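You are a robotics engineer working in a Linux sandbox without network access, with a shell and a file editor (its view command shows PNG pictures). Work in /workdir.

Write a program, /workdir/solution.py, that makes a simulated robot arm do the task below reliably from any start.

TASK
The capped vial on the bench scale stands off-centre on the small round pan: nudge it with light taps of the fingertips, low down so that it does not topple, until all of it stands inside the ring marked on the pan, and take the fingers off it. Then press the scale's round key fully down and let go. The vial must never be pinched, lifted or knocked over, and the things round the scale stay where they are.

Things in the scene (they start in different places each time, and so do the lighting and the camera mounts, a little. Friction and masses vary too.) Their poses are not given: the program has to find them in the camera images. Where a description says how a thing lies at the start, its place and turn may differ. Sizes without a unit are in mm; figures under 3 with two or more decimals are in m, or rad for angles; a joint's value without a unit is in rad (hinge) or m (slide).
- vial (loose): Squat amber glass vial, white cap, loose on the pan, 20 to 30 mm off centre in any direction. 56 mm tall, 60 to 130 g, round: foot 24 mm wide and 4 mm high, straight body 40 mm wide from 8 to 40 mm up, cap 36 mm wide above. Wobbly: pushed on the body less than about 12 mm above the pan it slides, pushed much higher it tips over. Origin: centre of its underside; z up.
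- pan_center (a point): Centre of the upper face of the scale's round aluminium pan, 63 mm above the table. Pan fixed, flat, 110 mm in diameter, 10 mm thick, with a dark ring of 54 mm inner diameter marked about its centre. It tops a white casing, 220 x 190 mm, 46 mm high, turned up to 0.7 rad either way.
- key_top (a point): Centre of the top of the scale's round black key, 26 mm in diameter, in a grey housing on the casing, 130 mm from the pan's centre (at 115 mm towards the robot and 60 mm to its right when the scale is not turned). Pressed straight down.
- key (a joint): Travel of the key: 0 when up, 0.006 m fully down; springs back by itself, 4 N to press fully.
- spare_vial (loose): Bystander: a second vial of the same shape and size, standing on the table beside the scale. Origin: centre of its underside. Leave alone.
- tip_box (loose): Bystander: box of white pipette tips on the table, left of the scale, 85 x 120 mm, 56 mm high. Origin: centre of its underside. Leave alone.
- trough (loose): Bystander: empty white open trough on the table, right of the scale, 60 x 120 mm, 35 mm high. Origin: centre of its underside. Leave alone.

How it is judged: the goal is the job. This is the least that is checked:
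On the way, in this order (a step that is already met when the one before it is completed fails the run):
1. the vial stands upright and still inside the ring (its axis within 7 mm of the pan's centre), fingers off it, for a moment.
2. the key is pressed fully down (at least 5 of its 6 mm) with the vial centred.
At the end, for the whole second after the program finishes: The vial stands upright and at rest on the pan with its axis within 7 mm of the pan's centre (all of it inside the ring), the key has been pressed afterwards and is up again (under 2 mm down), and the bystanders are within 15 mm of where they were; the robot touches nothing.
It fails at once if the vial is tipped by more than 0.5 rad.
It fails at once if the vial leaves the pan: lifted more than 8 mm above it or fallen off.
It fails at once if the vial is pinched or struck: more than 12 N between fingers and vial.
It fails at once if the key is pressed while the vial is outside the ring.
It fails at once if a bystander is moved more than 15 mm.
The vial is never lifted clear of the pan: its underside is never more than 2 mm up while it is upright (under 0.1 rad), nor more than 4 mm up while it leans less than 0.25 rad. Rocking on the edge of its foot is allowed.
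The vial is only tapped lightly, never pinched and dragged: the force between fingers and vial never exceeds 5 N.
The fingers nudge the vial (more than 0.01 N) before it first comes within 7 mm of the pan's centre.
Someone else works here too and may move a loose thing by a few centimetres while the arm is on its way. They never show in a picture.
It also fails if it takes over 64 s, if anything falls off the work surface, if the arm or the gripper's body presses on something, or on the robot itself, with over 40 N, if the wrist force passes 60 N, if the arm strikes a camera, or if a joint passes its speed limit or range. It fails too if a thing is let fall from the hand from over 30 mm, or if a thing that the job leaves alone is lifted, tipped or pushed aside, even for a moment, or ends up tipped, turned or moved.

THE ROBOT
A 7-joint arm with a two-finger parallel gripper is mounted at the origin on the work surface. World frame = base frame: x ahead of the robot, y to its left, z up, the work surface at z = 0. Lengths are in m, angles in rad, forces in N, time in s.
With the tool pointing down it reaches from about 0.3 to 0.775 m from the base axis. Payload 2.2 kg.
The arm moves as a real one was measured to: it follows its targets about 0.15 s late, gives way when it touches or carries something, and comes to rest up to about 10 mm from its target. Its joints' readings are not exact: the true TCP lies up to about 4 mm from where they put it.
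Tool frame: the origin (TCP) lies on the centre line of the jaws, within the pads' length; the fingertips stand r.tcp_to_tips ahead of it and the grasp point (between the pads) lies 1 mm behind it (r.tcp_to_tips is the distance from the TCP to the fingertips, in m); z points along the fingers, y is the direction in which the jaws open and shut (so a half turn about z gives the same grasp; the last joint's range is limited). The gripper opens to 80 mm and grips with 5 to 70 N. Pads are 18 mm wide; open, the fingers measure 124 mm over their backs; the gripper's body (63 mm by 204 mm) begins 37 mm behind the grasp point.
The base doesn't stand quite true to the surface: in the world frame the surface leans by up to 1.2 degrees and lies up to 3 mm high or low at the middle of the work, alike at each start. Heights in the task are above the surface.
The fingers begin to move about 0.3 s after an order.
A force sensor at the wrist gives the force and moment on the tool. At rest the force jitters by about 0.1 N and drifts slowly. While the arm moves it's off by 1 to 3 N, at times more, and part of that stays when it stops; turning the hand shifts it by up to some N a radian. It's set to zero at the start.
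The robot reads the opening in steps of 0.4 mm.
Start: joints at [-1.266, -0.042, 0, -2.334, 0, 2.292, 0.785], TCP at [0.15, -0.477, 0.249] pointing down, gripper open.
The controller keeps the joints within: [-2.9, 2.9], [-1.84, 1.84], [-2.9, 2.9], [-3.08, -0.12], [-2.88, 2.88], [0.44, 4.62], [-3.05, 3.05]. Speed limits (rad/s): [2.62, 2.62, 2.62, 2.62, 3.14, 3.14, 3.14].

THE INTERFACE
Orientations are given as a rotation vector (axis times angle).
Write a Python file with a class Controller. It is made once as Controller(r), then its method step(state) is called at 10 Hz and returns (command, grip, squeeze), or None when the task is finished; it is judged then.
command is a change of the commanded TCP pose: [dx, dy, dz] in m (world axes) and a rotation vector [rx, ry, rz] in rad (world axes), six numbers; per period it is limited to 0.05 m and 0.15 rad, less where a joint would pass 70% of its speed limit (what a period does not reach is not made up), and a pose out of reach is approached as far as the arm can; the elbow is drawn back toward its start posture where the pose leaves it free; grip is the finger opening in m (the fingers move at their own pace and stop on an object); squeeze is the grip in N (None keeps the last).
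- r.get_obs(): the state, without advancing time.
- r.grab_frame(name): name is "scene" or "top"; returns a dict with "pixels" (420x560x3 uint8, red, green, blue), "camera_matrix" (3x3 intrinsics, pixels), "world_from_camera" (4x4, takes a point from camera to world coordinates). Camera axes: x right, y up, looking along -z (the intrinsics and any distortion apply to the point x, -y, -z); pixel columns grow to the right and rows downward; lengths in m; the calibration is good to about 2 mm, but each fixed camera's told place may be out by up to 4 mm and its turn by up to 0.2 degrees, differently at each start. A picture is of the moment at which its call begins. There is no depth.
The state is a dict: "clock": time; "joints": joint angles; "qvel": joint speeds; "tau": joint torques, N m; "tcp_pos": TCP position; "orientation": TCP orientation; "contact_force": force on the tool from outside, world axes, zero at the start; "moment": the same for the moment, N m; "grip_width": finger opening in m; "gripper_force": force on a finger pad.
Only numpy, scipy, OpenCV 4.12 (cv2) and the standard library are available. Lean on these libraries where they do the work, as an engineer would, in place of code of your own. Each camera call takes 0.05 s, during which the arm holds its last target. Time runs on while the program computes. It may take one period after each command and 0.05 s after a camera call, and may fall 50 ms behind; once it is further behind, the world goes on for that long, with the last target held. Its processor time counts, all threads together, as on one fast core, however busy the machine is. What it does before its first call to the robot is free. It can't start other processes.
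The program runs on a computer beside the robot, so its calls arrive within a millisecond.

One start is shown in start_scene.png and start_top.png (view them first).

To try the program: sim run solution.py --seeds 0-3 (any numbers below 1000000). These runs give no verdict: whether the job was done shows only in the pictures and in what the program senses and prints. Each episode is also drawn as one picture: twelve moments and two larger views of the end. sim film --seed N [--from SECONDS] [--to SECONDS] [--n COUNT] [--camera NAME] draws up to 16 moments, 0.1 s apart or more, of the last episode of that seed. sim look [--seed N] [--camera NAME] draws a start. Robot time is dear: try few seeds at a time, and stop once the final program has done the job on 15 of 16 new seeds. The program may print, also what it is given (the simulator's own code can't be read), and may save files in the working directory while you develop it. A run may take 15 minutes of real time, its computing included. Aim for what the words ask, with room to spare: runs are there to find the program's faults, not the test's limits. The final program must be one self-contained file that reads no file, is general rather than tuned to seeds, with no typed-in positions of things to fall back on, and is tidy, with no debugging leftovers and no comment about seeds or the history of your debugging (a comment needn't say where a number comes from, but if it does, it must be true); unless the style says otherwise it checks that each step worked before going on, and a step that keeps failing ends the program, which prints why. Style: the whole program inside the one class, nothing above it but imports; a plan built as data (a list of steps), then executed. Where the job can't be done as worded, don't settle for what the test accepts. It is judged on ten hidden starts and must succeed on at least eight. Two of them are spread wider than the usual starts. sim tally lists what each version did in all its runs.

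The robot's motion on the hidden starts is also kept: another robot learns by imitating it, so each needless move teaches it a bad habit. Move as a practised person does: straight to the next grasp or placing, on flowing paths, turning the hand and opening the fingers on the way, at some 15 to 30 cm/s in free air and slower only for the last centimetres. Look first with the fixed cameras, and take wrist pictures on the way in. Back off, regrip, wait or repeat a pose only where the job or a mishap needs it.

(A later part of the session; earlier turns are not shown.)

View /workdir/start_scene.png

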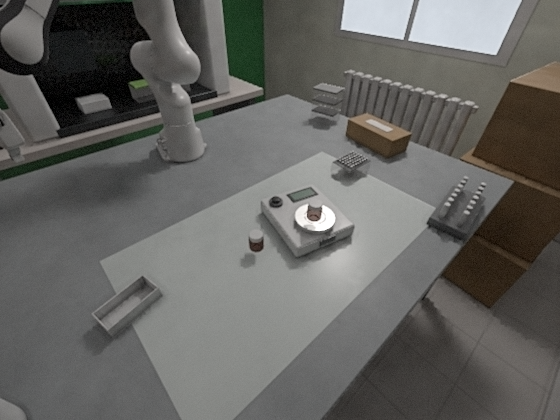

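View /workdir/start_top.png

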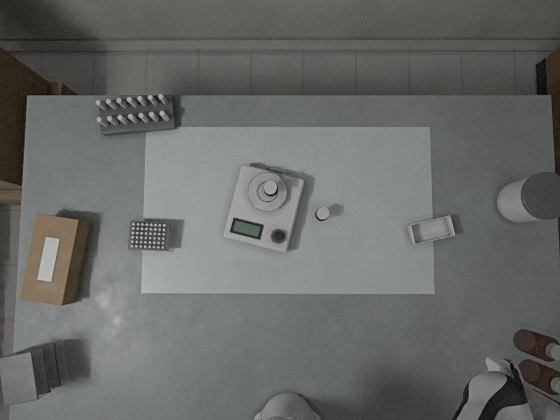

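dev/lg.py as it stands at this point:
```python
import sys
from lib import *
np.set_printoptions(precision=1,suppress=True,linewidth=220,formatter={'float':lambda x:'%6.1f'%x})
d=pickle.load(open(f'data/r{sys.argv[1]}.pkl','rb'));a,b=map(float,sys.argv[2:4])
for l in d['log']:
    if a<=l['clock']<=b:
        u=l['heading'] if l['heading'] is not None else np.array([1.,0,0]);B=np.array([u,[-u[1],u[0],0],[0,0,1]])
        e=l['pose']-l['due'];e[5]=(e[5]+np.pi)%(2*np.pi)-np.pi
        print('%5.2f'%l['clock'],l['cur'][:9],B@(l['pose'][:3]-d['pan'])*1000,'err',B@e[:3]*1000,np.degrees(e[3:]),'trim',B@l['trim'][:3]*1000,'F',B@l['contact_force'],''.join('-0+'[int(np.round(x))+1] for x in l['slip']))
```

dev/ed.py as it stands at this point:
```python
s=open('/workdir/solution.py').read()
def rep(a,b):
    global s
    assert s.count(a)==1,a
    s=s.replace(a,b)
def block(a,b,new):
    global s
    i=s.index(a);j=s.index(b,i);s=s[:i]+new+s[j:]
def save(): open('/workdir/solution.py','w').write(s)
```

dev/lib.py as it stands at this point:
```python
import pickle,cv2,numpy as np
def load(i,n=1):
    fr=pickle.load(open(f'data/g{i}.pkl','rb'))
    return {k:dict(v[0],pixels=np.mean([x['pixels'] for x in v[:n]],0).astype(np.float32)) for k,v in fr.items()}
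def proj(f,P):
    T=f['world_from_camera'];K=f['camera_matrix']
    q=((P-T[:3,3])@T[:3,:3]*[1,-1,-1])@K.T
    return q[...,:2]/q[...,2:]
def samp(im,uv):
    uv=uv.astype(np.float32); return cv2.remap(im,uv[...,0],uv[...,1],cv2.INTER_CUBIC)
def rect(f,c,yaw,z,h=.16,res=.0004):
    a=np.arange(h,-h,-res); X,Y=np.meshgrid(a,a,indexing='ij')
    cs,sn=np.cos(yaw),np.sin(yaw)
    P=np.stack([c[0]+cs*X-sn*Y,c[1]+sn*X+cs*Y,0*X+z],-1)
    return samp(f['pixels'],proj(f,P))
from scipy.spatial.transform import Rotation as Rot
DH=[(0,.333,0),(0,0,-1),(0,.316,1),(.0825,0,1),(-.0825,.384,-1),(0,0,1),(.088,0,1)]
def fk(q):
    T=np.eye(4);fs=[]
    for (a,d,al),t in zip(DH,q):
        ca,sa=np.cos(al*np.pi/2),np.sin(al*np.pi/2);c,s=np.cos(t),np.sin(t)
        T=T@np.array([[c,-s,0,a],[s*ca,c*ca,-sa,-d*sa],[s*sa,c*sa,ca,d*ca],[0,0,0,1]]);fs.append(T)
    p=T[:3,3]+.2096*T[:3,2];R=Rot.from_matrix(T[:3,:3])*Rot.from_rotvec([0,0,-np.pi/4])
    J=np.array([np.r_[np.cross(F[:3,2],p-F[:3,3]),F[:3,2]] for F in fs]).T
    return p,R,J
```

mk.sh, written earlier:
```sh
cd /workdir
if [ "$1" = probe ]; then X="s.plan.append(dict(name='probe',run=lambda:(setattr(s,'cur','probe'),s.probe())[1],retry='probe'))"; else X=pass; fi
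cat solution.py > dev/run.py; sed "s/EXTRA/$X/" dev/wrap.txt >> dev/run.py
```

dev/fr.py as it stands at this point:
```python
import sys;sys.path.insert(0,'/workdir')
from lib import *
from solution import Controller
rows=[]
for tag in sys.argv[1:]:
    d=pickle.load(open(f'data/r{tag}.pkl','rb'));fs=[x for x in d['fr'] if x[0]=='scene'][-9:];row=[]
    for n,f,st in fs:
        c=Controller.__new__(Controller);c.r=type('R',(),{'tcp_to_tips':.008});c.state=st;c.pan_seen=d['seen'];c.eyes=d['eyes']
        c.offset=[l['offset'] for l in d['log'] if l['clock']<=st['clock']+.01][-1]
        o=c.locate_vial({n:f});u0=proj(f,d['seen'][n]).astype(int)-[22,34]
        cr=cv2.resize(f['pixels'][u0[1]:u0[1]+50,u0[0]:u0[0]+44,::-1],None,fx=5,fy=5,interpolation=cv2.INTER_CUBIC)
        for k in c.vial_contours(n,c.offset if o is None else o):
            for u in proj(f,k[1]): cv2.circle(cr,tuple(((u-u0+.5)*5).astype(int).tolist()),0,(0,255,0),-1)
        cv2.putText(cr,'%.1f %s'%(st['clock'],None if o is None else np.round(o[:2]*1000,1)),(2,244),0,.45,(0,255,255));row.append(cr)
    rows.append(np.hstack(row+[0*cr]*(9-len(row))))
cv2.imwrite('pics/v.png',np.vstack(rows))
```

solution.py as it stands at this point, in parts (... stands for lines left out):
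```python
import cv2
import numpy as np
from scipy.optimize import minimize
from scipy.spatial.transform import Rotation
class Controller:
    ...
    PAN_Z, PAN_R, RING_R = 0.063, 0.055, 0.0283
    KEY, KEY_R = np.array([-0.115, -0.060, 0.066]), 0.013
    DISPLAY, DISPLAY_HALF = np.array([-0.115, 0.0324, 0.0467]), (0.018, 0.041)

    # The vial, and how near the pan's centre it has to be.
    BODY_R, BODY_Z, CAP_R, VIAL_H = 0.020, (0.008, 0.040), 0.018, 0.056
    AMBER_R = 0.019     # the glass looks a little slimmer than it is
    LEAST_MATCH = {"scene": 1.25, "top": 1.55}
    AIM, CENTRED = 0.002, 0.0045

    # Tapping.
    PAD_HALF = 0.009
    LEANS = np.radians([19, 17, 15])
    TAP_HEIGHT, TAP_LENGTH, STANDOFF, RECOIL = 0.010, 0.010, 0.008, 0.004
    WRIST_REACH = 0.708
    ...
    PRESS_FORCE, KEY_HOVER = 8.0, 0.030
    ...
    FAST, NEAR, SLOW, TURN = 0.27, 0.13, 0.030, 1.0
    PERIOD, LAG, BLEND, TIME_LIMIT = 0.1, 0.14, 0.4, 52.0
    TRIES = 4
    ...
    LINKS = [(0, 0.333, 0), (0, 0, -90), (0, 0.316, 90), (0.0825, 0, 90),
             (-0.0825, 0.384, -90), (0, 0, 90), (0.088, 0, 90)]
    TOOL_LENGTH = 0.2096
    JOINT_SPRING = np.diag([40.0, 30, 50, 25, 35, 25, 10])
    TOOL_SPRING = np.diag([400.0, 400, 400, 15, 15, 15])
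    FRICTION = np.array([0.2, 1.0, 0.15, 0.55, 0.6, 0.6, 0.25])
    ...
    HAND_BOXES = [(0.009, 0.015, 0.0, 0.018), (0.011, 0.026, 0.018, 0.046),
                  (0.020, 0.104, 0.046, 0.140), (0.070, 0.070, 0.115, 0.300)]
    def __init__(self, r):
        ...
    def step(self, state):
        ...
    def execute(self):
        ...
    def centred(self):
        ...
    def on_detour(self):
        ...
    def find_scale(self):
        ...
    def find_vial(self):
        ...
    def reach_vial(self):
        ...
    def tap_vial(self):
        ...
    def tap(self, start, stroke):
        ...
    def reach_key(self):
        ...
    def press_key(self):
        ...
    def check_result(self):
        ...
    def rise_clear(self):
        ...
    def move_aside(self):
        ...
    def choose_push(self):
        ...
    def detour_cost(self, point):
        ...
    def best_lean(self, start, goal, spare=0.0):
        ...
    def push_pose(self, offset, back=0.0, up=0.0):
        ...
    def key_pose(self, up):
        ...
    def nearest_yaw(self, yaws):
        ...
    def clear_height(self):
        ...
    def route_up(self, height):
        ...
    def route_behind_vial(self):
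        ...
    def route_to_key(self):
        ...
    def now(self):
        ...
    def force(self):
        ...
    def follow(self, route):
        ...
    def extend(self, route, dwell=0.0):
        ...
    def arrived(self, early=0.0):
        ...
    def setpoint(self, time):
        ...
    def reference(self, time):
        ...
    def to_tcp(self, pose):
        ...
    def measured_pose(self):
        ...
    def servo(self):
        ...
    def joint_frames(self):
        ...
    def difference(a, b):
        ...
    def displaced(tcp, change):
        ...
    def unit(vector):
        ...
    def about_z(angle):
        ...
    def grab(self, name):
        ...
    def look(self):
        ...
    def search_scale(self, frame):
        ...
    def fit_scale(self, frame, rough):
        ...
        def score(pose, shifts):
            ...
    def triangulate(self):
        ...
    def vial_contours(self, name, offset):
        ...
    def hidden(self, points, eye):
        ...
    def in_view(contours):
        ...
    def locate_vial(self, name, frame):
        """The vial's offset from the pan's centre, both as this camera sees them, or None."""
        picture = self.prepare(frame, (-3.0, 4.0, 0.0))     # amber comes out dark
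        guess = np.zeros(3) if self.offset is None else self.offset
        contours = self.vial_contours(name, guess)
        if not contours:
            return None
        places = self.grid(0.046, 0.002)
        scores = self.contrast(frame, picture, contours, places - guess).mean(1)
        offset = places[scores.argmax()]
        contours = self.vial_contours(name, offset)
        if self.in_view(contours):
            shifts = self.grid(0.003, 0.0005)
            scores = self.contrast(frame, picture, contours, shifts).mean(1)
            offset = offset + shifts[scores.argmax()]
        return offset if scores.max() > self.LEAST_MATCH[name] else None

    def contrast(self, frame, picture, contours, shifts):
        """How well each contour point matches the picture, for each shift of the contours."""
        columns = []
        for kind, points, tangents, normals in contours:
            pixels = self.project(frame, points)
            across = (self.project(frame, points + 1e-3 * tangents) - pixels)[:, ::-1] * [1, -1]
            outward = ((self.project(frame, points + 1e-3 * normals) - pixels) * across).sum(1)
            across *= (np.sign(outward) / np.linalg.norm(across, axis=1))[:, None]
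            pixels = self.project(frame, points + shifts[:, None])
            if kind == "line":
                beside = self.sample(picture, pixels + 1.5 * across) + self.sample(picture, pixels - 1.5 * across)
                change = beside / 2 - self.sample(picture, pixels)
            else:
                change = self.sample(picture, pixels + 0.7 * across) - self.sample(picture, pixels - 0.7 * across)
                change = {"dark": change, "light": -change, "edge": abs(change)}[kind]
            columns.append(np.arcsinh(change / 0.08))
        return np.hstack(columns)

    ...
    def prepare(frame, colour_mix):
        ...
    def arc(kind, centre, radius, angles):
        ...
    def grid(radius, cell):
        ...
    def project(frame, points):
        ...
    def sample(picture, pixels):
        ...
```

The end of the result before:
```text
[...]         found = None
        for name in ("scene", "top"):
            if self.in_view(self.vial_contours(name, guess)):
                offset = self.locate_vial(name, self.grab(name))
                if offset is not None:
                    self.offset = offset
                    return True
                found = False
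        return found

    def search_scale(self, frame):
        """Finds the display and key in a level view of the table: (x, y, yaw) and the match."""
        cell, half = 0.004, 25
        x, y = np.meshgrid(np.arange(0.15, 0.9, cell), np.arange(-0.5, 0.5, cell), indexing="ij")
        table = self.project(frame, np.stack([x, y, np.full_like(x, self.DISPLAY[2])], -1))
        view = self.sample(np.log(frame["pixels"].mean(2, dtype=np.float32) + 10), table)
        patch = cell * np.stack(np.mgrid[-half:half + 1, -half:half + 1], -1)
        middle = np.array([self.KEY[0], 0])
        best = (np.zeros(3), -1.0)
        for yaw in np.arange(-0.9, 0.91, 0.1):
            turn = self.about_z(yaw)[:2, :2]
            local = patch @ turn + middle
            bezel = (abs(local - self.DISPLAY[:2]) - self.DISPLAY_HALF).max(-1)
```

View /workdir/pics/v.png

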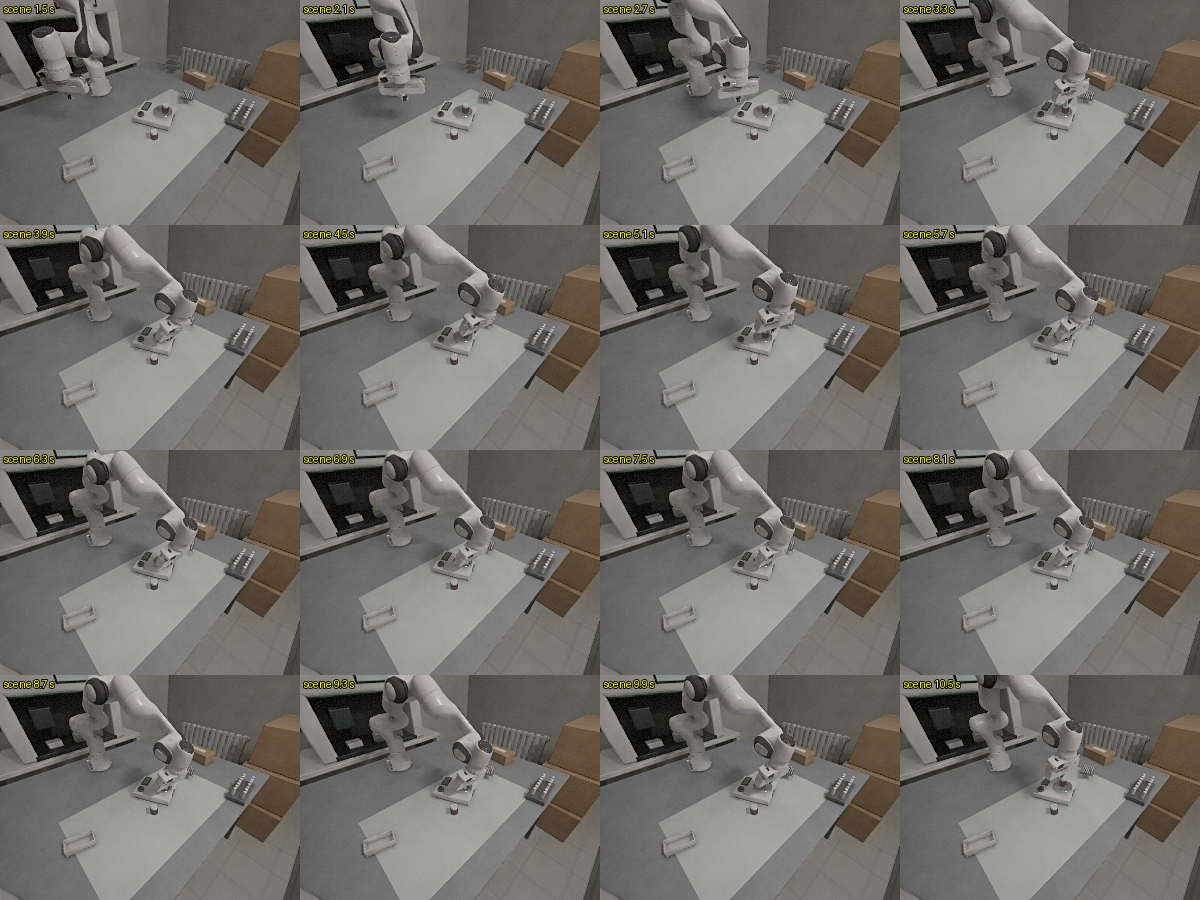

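```bash
cd /workdir; sh dev/mk.sh; sim run dev/run.py --seeds 115; T=$(ls -t data/r*.pkl | head -1 | sed 's/data\/r//;s/.pkl//'); sed -i 's/c.locate_vial({n:f})/c.locate_vial(n,f)/; s/\[-9:\]/[2:11]/' dev/fr.py; python3 dev/fr.py $T; python3 dev/lg.py $T 3.2 5 | cut -c1-140
```

View /workdir/pics/v.png

```text
seed 115: ran (14.67 s, 0.12 s of it while the program computed)
  peaks (forces smoothed over 0.04 s; joint_speed as a share of its limit): {'wrist_N': 13.7, 'joint_speed': 0.53}
  printed:
    Done: key pressed, vial 0.5 mm from the centre.
    0.1fh(top):21.5,-3.0 q2.1 | 0.1fh:21.0,-2.5 q2.2 | 2.3rb:21.5,-3.0 q2.2 | 2.6rb:22.0,-3.5 q2.2 | 3.0rb:21.5,-3.0 q2.2 | 3.3rb:22.0,-3.5 q2.1 | 3.7rb:37.0,-15.0 q1.6 | 4.6rb:20.0,-2.0 q2.2 | 5.0rb:20.0,-2.0 q2.1 | 5.3rb:21.5,-3.0 q2.2 | 10.5ra:0.0,-0.5 q2.3 | 10.7ra:0.0,-0.5 q2.3 | 13.4ct:-0.5,0.0 q2.3
    shift [0. 0. 0.] tag 561_107 T 13.4 lean 19.0
seed 115 drawn, picture: /workdir/pics/film_51_115.png
1 run
 3.27 reach beh [ -50.2   21.2   93.5] err [   8.8    0.8    5.0] [   0.8   -1.7   -1.6] trim [  -0.3    0.1   -0.1] F [  -2.4   -2.3    2.8
 3.42 reach beh [ -62.9   -1.2   80.7] err [   6.8   -2.9    3.6] [   0.6   -1.4   -1.8] trim [  -0.5    0.1   -0.2] F [  -1.9   -1.7    1.5
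 3.52 reach beh [ -65.0   -2.1   67.2] err [   4.1   -2.1    2.2] [   0.2   -1.0   -1.6] trim [  -0.6    0.1   -0.3] F [  -2.0    0.1    0.7
 3.62 reach beh [ -63.1  -14.6   50.8] err [   1.9    2.0   -1.3] [  -0.1   -0.8   -1.4] trim [  -0.8    0.0   -0.3] F [  -1.0    0.2   -0.6
 3.77 reach beh [ -62.8  -11.7   30.4] err [  -0.4    4.2   -2.5] [  -0.6   -0.9   -1.0] trim [  -0.8   -0.1   -0.3] F [  -1.3    1.2   -0.3
 3.88 reach beh [ -61.8  -11.6   21.7] err [  -1.0    3.9   -0.3] [  -0.9   -1.1   -0.7] trim [  -0.8   -0.3   -0.1] F [  -1.2   -0.3    0.3
 3.98 reach beh [ -61.1  -11.9   14.4] err [  -1.0    3.8   -1.9] [  -1.1   -0.9   -0.4] trim [  -0.6   -0.9   -0.1] F [  -0.8    0.4   -0.7
 4.08 reach beh [ -62.5  -13.8   13.0] err [  -0.7    3.5   -3.8] [  -0.9   -0.8   -0.2] trim [  -0.6   -1.2    0.0] F [  -0.9    0.2   -2.3
 4.17 reach beh [ -65.8  -17.2   19.7] err [  -1.2    2.4   -3.2] [  -0.4   -0.7   -0.1] trim [  -0.5   -1.3    0.2] F [  -0.5    0.3   -1.0
 4.28 reach beh [ -69.6  -20.6   31.4] err [  -3.1    0.5   -2.4] [   0.1   -0.7   -0.1] trim [  -0.5   -1.3    0.3] F [  -1.5   -0.6   -1.4
 4.38 reach beh [ -71.9  -22.2   45.6] err [  -4.2   -0.1   -0.9] [   0.3   -0.7   -0.1] trim [  -0.4   -1.4    0.3] F [  -1.2   -0.6   -1.0
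 4.47 reach beh [ -73.1  -23.2   60.0] err [  -4.2   -0.1    0.6] [   0.4   -0.6   -0.1] trim [  -0.4   -1.4    0.3] F [  -0.6   -0.1    1.0
 4.58 reach beh [ -77.8   -2.0   73.1] err [  -3.7    1.0    1.0] [   0.4   -0.7   -0.3] trim [  -0.6   -1.2    0.3] F [  -0.8    0.9    2.4
 4.72 reach beh [ -80.4    1.0   85.0] err [  -2.7   -1.1    0.7] [   0.1   -0.2    1.4] trim [  -0.6   -1.2    0.3] F [  -0.5    0.2    0.7
 4.83 reach beh [ -82.6    8.6   86.3] err [  -1.3   -2.7    0.4] [  -0.3    1.0    2.7] trim [  -0.5   -1.2    0.3] F [  -0.1    0.4    0.8
 4.92 reach beh [ -85.9   19.2   84.8] err [  -1.9    0.1   -1.0] [  -0.4    1.5    3.1] trim [  -0.4   -1.0    0.3] F [  -2.5    2.7   -0.2
```

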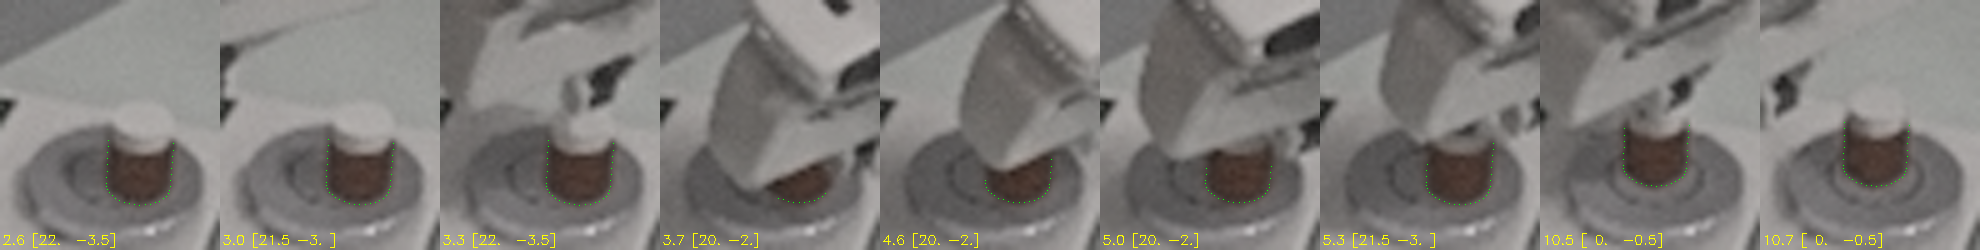

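```bash
cd /workdir; cp solution.py dev/v14.py; cd dev; python3 - <<'E'
from ed import *
rep('''        offset = places[scores.argmax()]
''','''        if name == "scene":     # from above, too little of the glass shows to tell its colour
            scores[self.redness(frame, contours, places - guess) < self.LEAST_RED] = 0
        offset = places[scores.argmax()]
        if scores.max() < 0.7 * self.LEAST_MATCH[name]:
            return None
''')
rep('''    def contrast(self''','''    def redness(self, frame, contours, shifts):
        """How far red exceeds green just inside the contours, for each shift of them."""
        inside = np.vstack([points - 0.007 * normals for _, points, _, normals in contours])
        colour = self.sample(frame["pixels"], self.project(frame, inside + shifts[:, None])) + 1.0
        return np.median(np.log(colour[..., 0] / colour[..., 1]), axis=1)

    def contrast(self''')
rep('''    LEAST_MATCH = {"scene": 1.25, "top": 1.55}''','''    LEAST_MATCH, LEAST_RED = {"scene": 1.25, "top": 1.55}, 0.10''')
save()
E
cat > red.py <<'E'
import sys,glob;sys.path.insert(0,'/workdir')
from lib import *
from solution import Controller as N
from v14 import Controller as O
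np.set_printoptions(precision=2,suppress=True,linewidth=200)
red=[];bg=[];n=0;bad={'old':0,'new':0};miss={'old':0,'new':0};m=0;rng=np.random.default_rng(0)
for fn in sorted(glob.glob('data/r*.pkl')):
    d=pickle.load(open(fn,'rb'))
    for nm,f,st in d['fr']:
        if nm!='scene':continue
        def mk(C,g):
            c=C.__new__(C);c.r=type('R',(),{'tcp_to_tips':.008});c.state=st;c.pan_seen=d['seen'];c.eyes=d['eyes'];c.offset=g;return c
        g=[l['offset'] for l in d['log'] if l['clock']<st['clock']-.06];g=g[-1] if g else None
        a,b=mk(O,g).locate_vial(nm,f),mk(N,g).locate_vial(nm,f);n+=1
        if (a is None)!=(b is None) or (a is not None and np.linalg.norm(a-b)>.001): print(fn,round(st['clock'],1),a,b)
        if b is None: continue
        c=mk(N,b);k=c.vial_contours(nm,b)
        if not k: continue
        red.append(c.redness(f,k,np.zeros((1,3)))[0]); v=c.unit((d['eyes'][nm]-d['pan'])*[1,1,0]); bg.append(c.redness(f,k,.025*v[None])[0])
        g=np.r_[rng.uniform(-.025,.025,2),0]
        if c.in_view(c.vial_contours(nm,g)):
            m+=1
            for key,C in(('old',O),('new',N)):
                o=mk(C,g).locate_vial(nm,f);miss[key]+=o is None;bad[key]+=o is not None and np.linalg.norm(o-b)>.004
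print(n,'frames; redness on vial',np.sort(red)[:6],'off vial',np.sort(bg)[-6:]);print(m,'wrong guesses: bad',bad,'none',miss)
E
python3 red.py
```

```text
data/r561_107.pkl 3.7 [ 0.04 -0.01  0.  ] [ 0.02 -0.    0.  ]
data/r651_-71.pkl 0.1 [0.   0.02 0.  ] None
data/r651_-71.pkl 2.2 [0.   0.02 0.  ] None
data/r651_-71.pkl 2.5 [0.   0.02 0.  ] None
data/r651_-71.pkl 2.9 [0.   0.02 0.  ] None
data/r651_-71.pkl 8.8 [0. 0. 0.] [0. 0. 0.]
data/r651_-71.pkl 9.0 [0. 0. 0.] [-0.  0.  0.]
data/r651_-71.pkl 9.1 [0. 0. 0.] None
data/r666_-57.pkl 6.8 [ 0. -0.  0.] [-0. -0.  0.]
228 frames; redness on vial [0.09 0.1  0.1  0.1  0.1  0.1 ] off vial [0.05 0.05 0.06 0.06 0.06 0.06]
216 wrong guesses: bad {'old': np.int64(0), 'new': np.int64(0)} none {'old': 0, 'new': 0}
```

```bash
cd /workdir/dev; python3 - <<'E'
from ed import *
rep('''            scores[self.redness(frame, contours, places - guess) < self.LEAST_RED] = 0
''','''            red = self.redness(frame, contours, places - guess)
            red -= np.median(red)
            scores[red < 0.2 * red.max()] = 0
''')
rep('''        if scores.max() < 0.7 * self.LEAST_MATCH[name]:
            return None
''','')
rep('''    LEAST_MATCH, LEAST_RED = {"scene": 1.25, "top": 1.55}, 0.10''','''    LEAST_MATCH = {"scene": 1.25, "top": 1.55}''')
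save()
E
sed -i 's/precision=2/precision=4/; s/red.append(c.redness(f,k,np.zeros((1,3)))\[0\]);/A=c.redness(f,k,c.grid(.046,.002)-b);md=np.median(A);red.append((c.redness(f,k,np.zeros((1,3)))[0]-md)\/(A.max()-md));/' red.py; python3 red.py
```

```text
data/r561_107.pkl 3.7 [ 0.037 -0.015  0.   ] [ 0.022 -0.002  0.   ]
228 frames; redness on vial [0.1018 0.6732 0.713  0.7149 0.7215 0.7273] off vial [0.0541 0.055  0.0568 0.0599 0.0626 0.0646]
221 wrong guesses: bad {'old': np.int64(0), 'new': np.int64(0)} none {'old': 0, 'new': 0}
```

```bash
cd /workdir; sim run solution.py --seeds 200-207 | grep -vE "drawn|printed"
```

```text
seed 200: ran (11.47 s, 0.23 s of it while the program computed)
  peaks (forces smoothed over 0.04 s; joint_speed as a share of its limit): {'wrist_N': 15.48, 'joint_speed': 0.53}
    Done: key pressed, vial 1.5 mm from the centre.
seed 201: ran (11.86 s, 0.16 s of it while the program computed)
  peaks (forces smoothed over 0.04 s; joint_speed as a share of its limit): {'wrist_N': 12.45, 'joint_speed': 0.45}
    Done: key pressed, vial 0.5 mm from the centre.
seed 202: ran (12.21 s, 0.31 s of it while the program computed)
  peaks (forces smoothed over 0.04 s; joint_speed as a share of its limit): {'wrist_N': 15.03, 'joint_speed': 0.52}
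    Done: key pressed, vial 0.7 mm from the centre.
seed 203: ran (12.82 s, 0.23 s of it while the program computed)
  peaks (forces smoothed over 0.04 s; joint_speed as a share of its limit): {'wrist_N': 13.21, 'joint_speed': 0.51}
    Done: key pressed, vial 2.7 mm from the centre.
seed 204: ran (10.54 s, 0.19 s of it while the program computed)
  peaks (forces smoothed over 0.04 s; joint_speed as a share of its limit): {'wrist_N': 14.14, 'joint_speed': 0.34}
    Done: key pressed, vial 1.6 mm from the centre.
seed 205: ran (10.73 s, 0.18 s of it while the program computed)
  peaks (forces smoothed over 0.04 s; joint_speed as a share of its limit): {'wrist_N': 14.63, 'joint_speed': 0.48}
    Done: key pressed, vial 3.8 mm from the centre.
seed 206: ran (10.67 s, 0.22 s of it while the program computed)
  peaks (forces smoothed over 0.04 s; joint_speed as a share of its limit): {'wrist_N': 17.31, 'joint_speed': 0.39}
    Done: key pressed, vial 1.4 mm from the centre.
seed 207: ran (11.07 s, 0.17 s of it while the program computed)
  peaks (forces smoothed over 0.04 s; joint_speed as a share of its limit): {'wrist_N': 19.7, 'joint_speed': 0.26}
    Done: key pressed, vial 3.4 mm from the centre.
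8 run
```

```bash
cd /workdir; sim run solution.py --seeds 208-215 | grep -vE "drawn|printed"; sim tally | tail -2; python3 - <<'E'
import cv2,glob,numpy as np
T=[]
for s in range(200,216):
    im=cv2.imread(glob.glob(f'pics/film_*_{s}.png')[0])[675:,600:][150:340,190:420]
    im=cv2.resize(im,None,fx=2.1,fy=2.1,interpolation=cv2.INTER_CUBIC);cv2.putText(im,str(s),(5,25),0,.8,(0,255,255),2);T.append(im)
cv2.imwrite('pics/v.png',np.vstack([np.hstack(T[i:i+4]) for i in range(0,16,4)]))
E
grep -nE "seed|open\(|pickle|debug" solution.py
```

View /workdir/pics/v.png

```text
seed 208: ran (10.55 s, 0.15 s of it while the program computed)
  peaks (forces smoothed over 0.04 s; joint_speed as a share of its limit): {'wrist_N': 17.61, 'joint_speed': 0.47}
    Done: key pressed, vial 1.6 mm from the centre.
seed 209: ran (13.12 s, 0.22 s of it while the program computed)
  peaks (forces smoothed over 0.04 s; joint_speed as a share of its limit): {'wrist_N': 14.76, 'joint_speed': 0.53}
    Done: key pressed, vial 4.3 mm from the centre.
seed 210: ran (13.44 s, 0.24 s of it while the program computed)
  peaks (forces smoothed over 0.04 s; joint_speed as a share of its limit): {'wrist_N': 15.13, 'joint_speed': 0.43}
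    Done: key pressed, vial 1.8 mm from the centre.
seed 211: ran (11.81 s, 0.16 s of it while the program computed)
  peaks (forces smoothed over 0.04 s; joint_speed as a share of its limit): {'wrist_N': 14.79, 'joint_speed': 0.58}
    Done: key pressed, vial 2.5 mm from the centre.
seed 212: ran (11.44 s, 0.19 s of it while the program computed)
  peaks (forces smoothed over 0.04 s; joint_speed as a share of its limit): {'wrist_N': 12.42, 'joint_speed': 0.31}
    Done: key pressed, vial 0.5 mm from the centre.
seed 213: ran (11.57 s, 0.17 s of it while the program computed)
  peaks (forces smoothed over 0.04 s; joint_speed as a share of its limit): {'wrist_N': 13.41, 'joint_speed': 0.61}
    Done: key pressed, vial 3.2 mm from the centre.
seed 214: ran (11.23 s, 0.18 s of it while the program computed)
  peaks (forces smoothed over 0.04 s; joint_speed as a share of its limit): {'wrist_N': 12.27, 'joint_speed': 0.34}
    Done: key pressed, vial 1.0 mm from the centre.
seed 215: ran (11.54 s, 0.14 s of it while the program computed)
  peaks (forces smoothed over 0.04 s; joint_speed as a share of its limit): {'wrist_N': 12.91, 'joint_speed': 0.35}
    Done: key pressed, vial 1.1 mm from the centre.
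8 run
version 15, dev/run.py: 1 runs, on seeds 115; peak wrist force 14 N, highest fall 0 mm, largest shift of a thing to be left alone 0 mm
version 16, solution.py as it stands: 16 runs, on seeds 200-215; peak wrist force 20 N, highest fall 0 mm, largest shift of a thing to be left alone 0 mm
```

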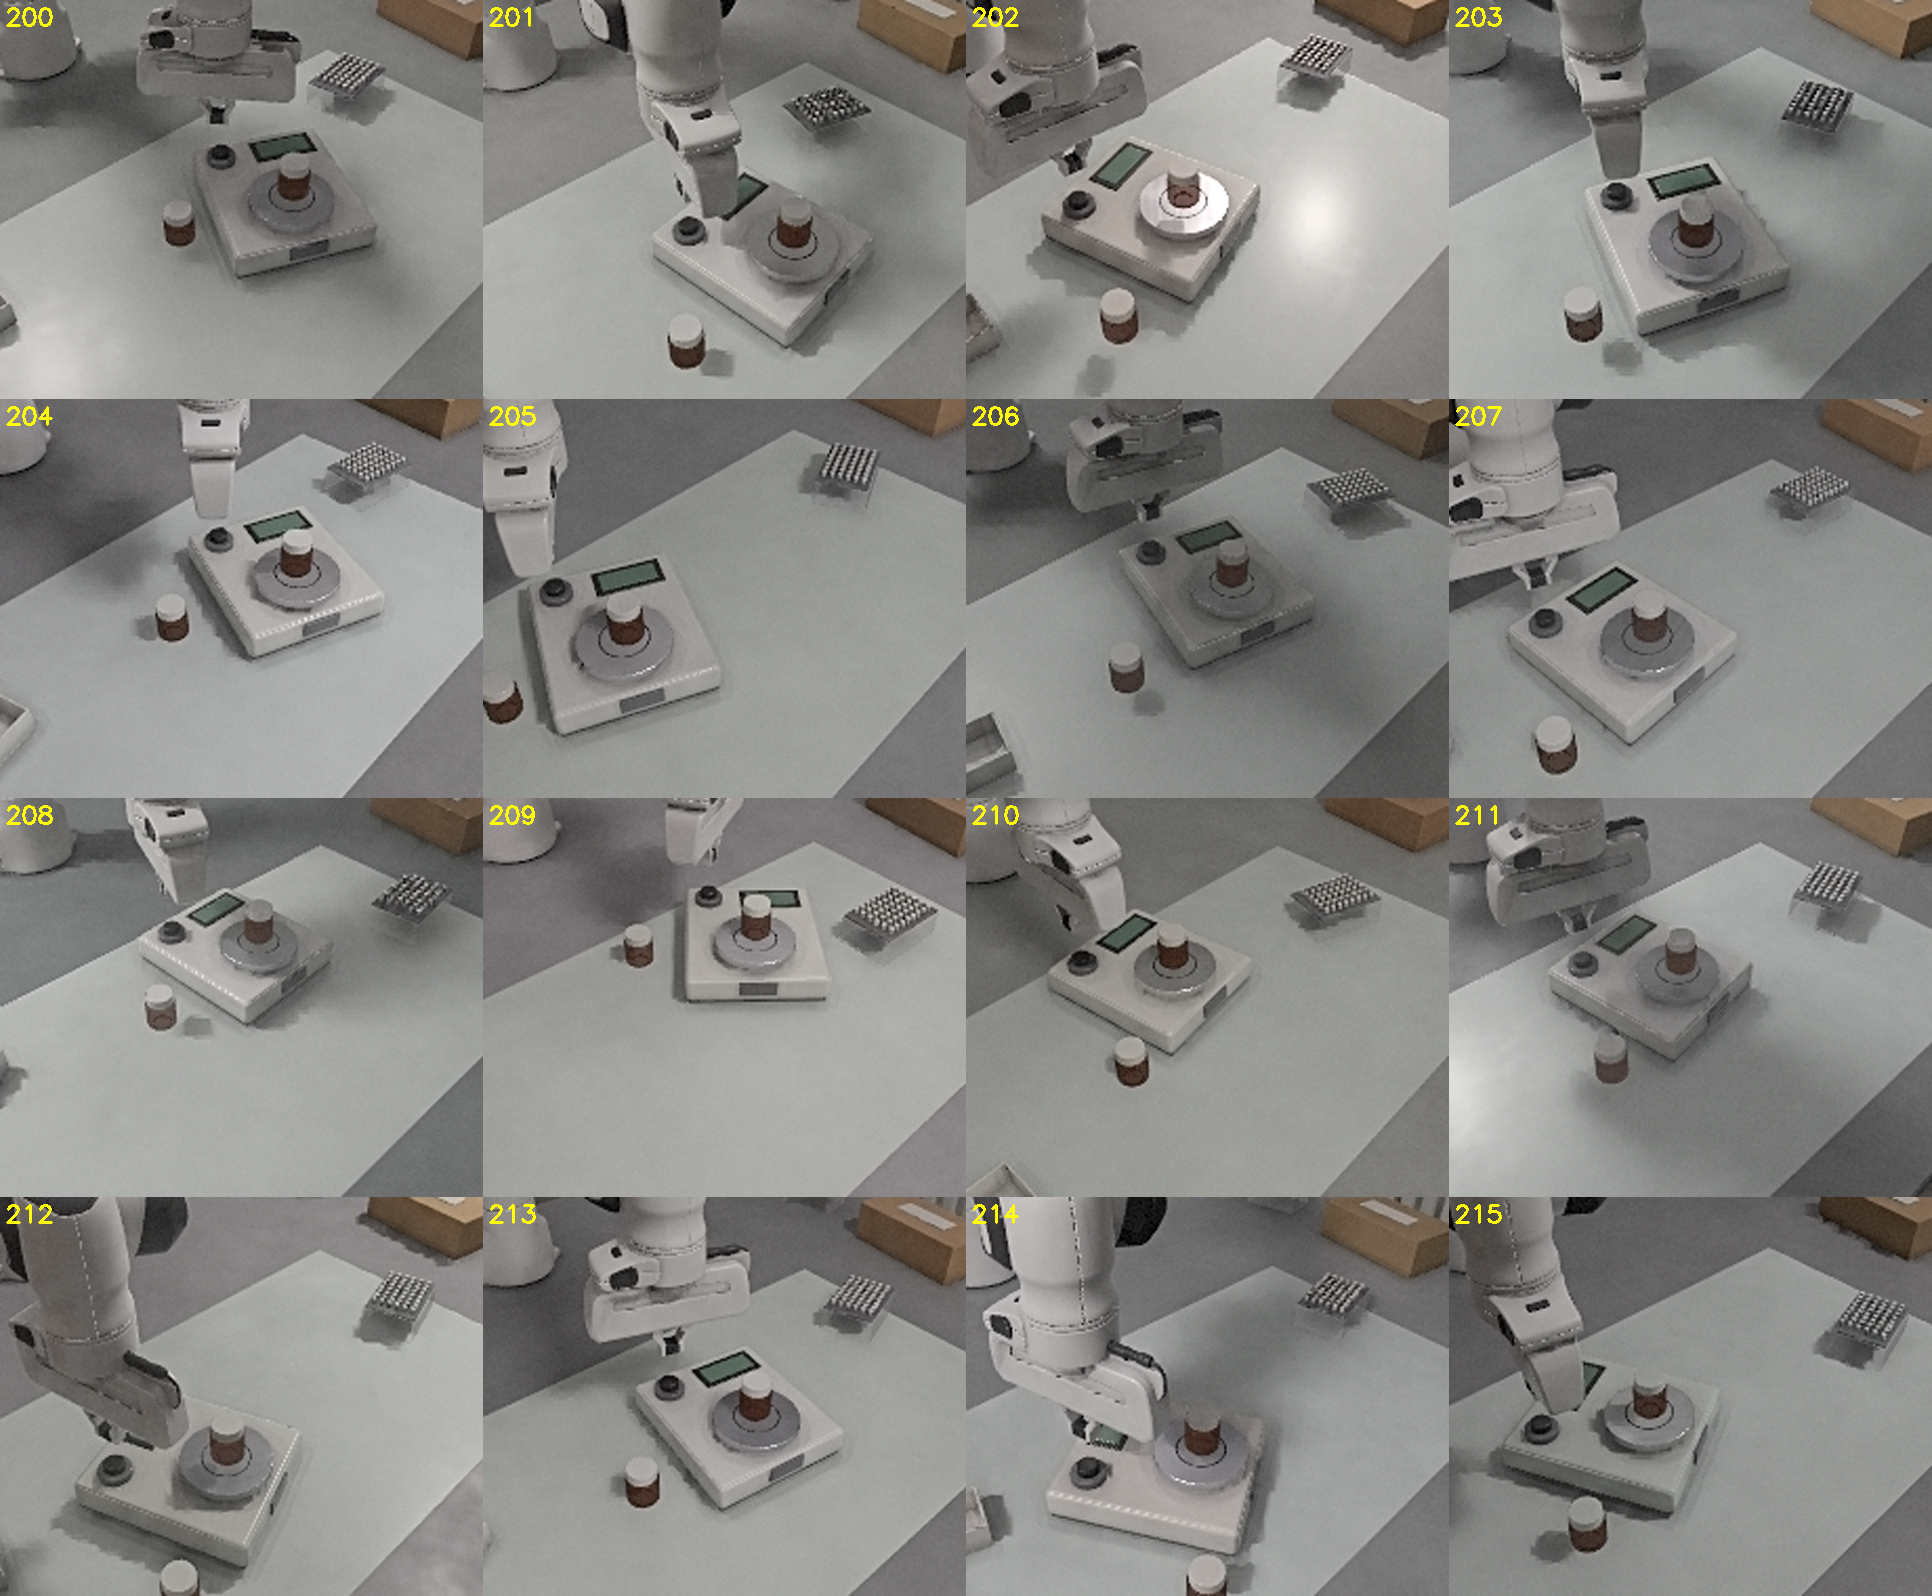

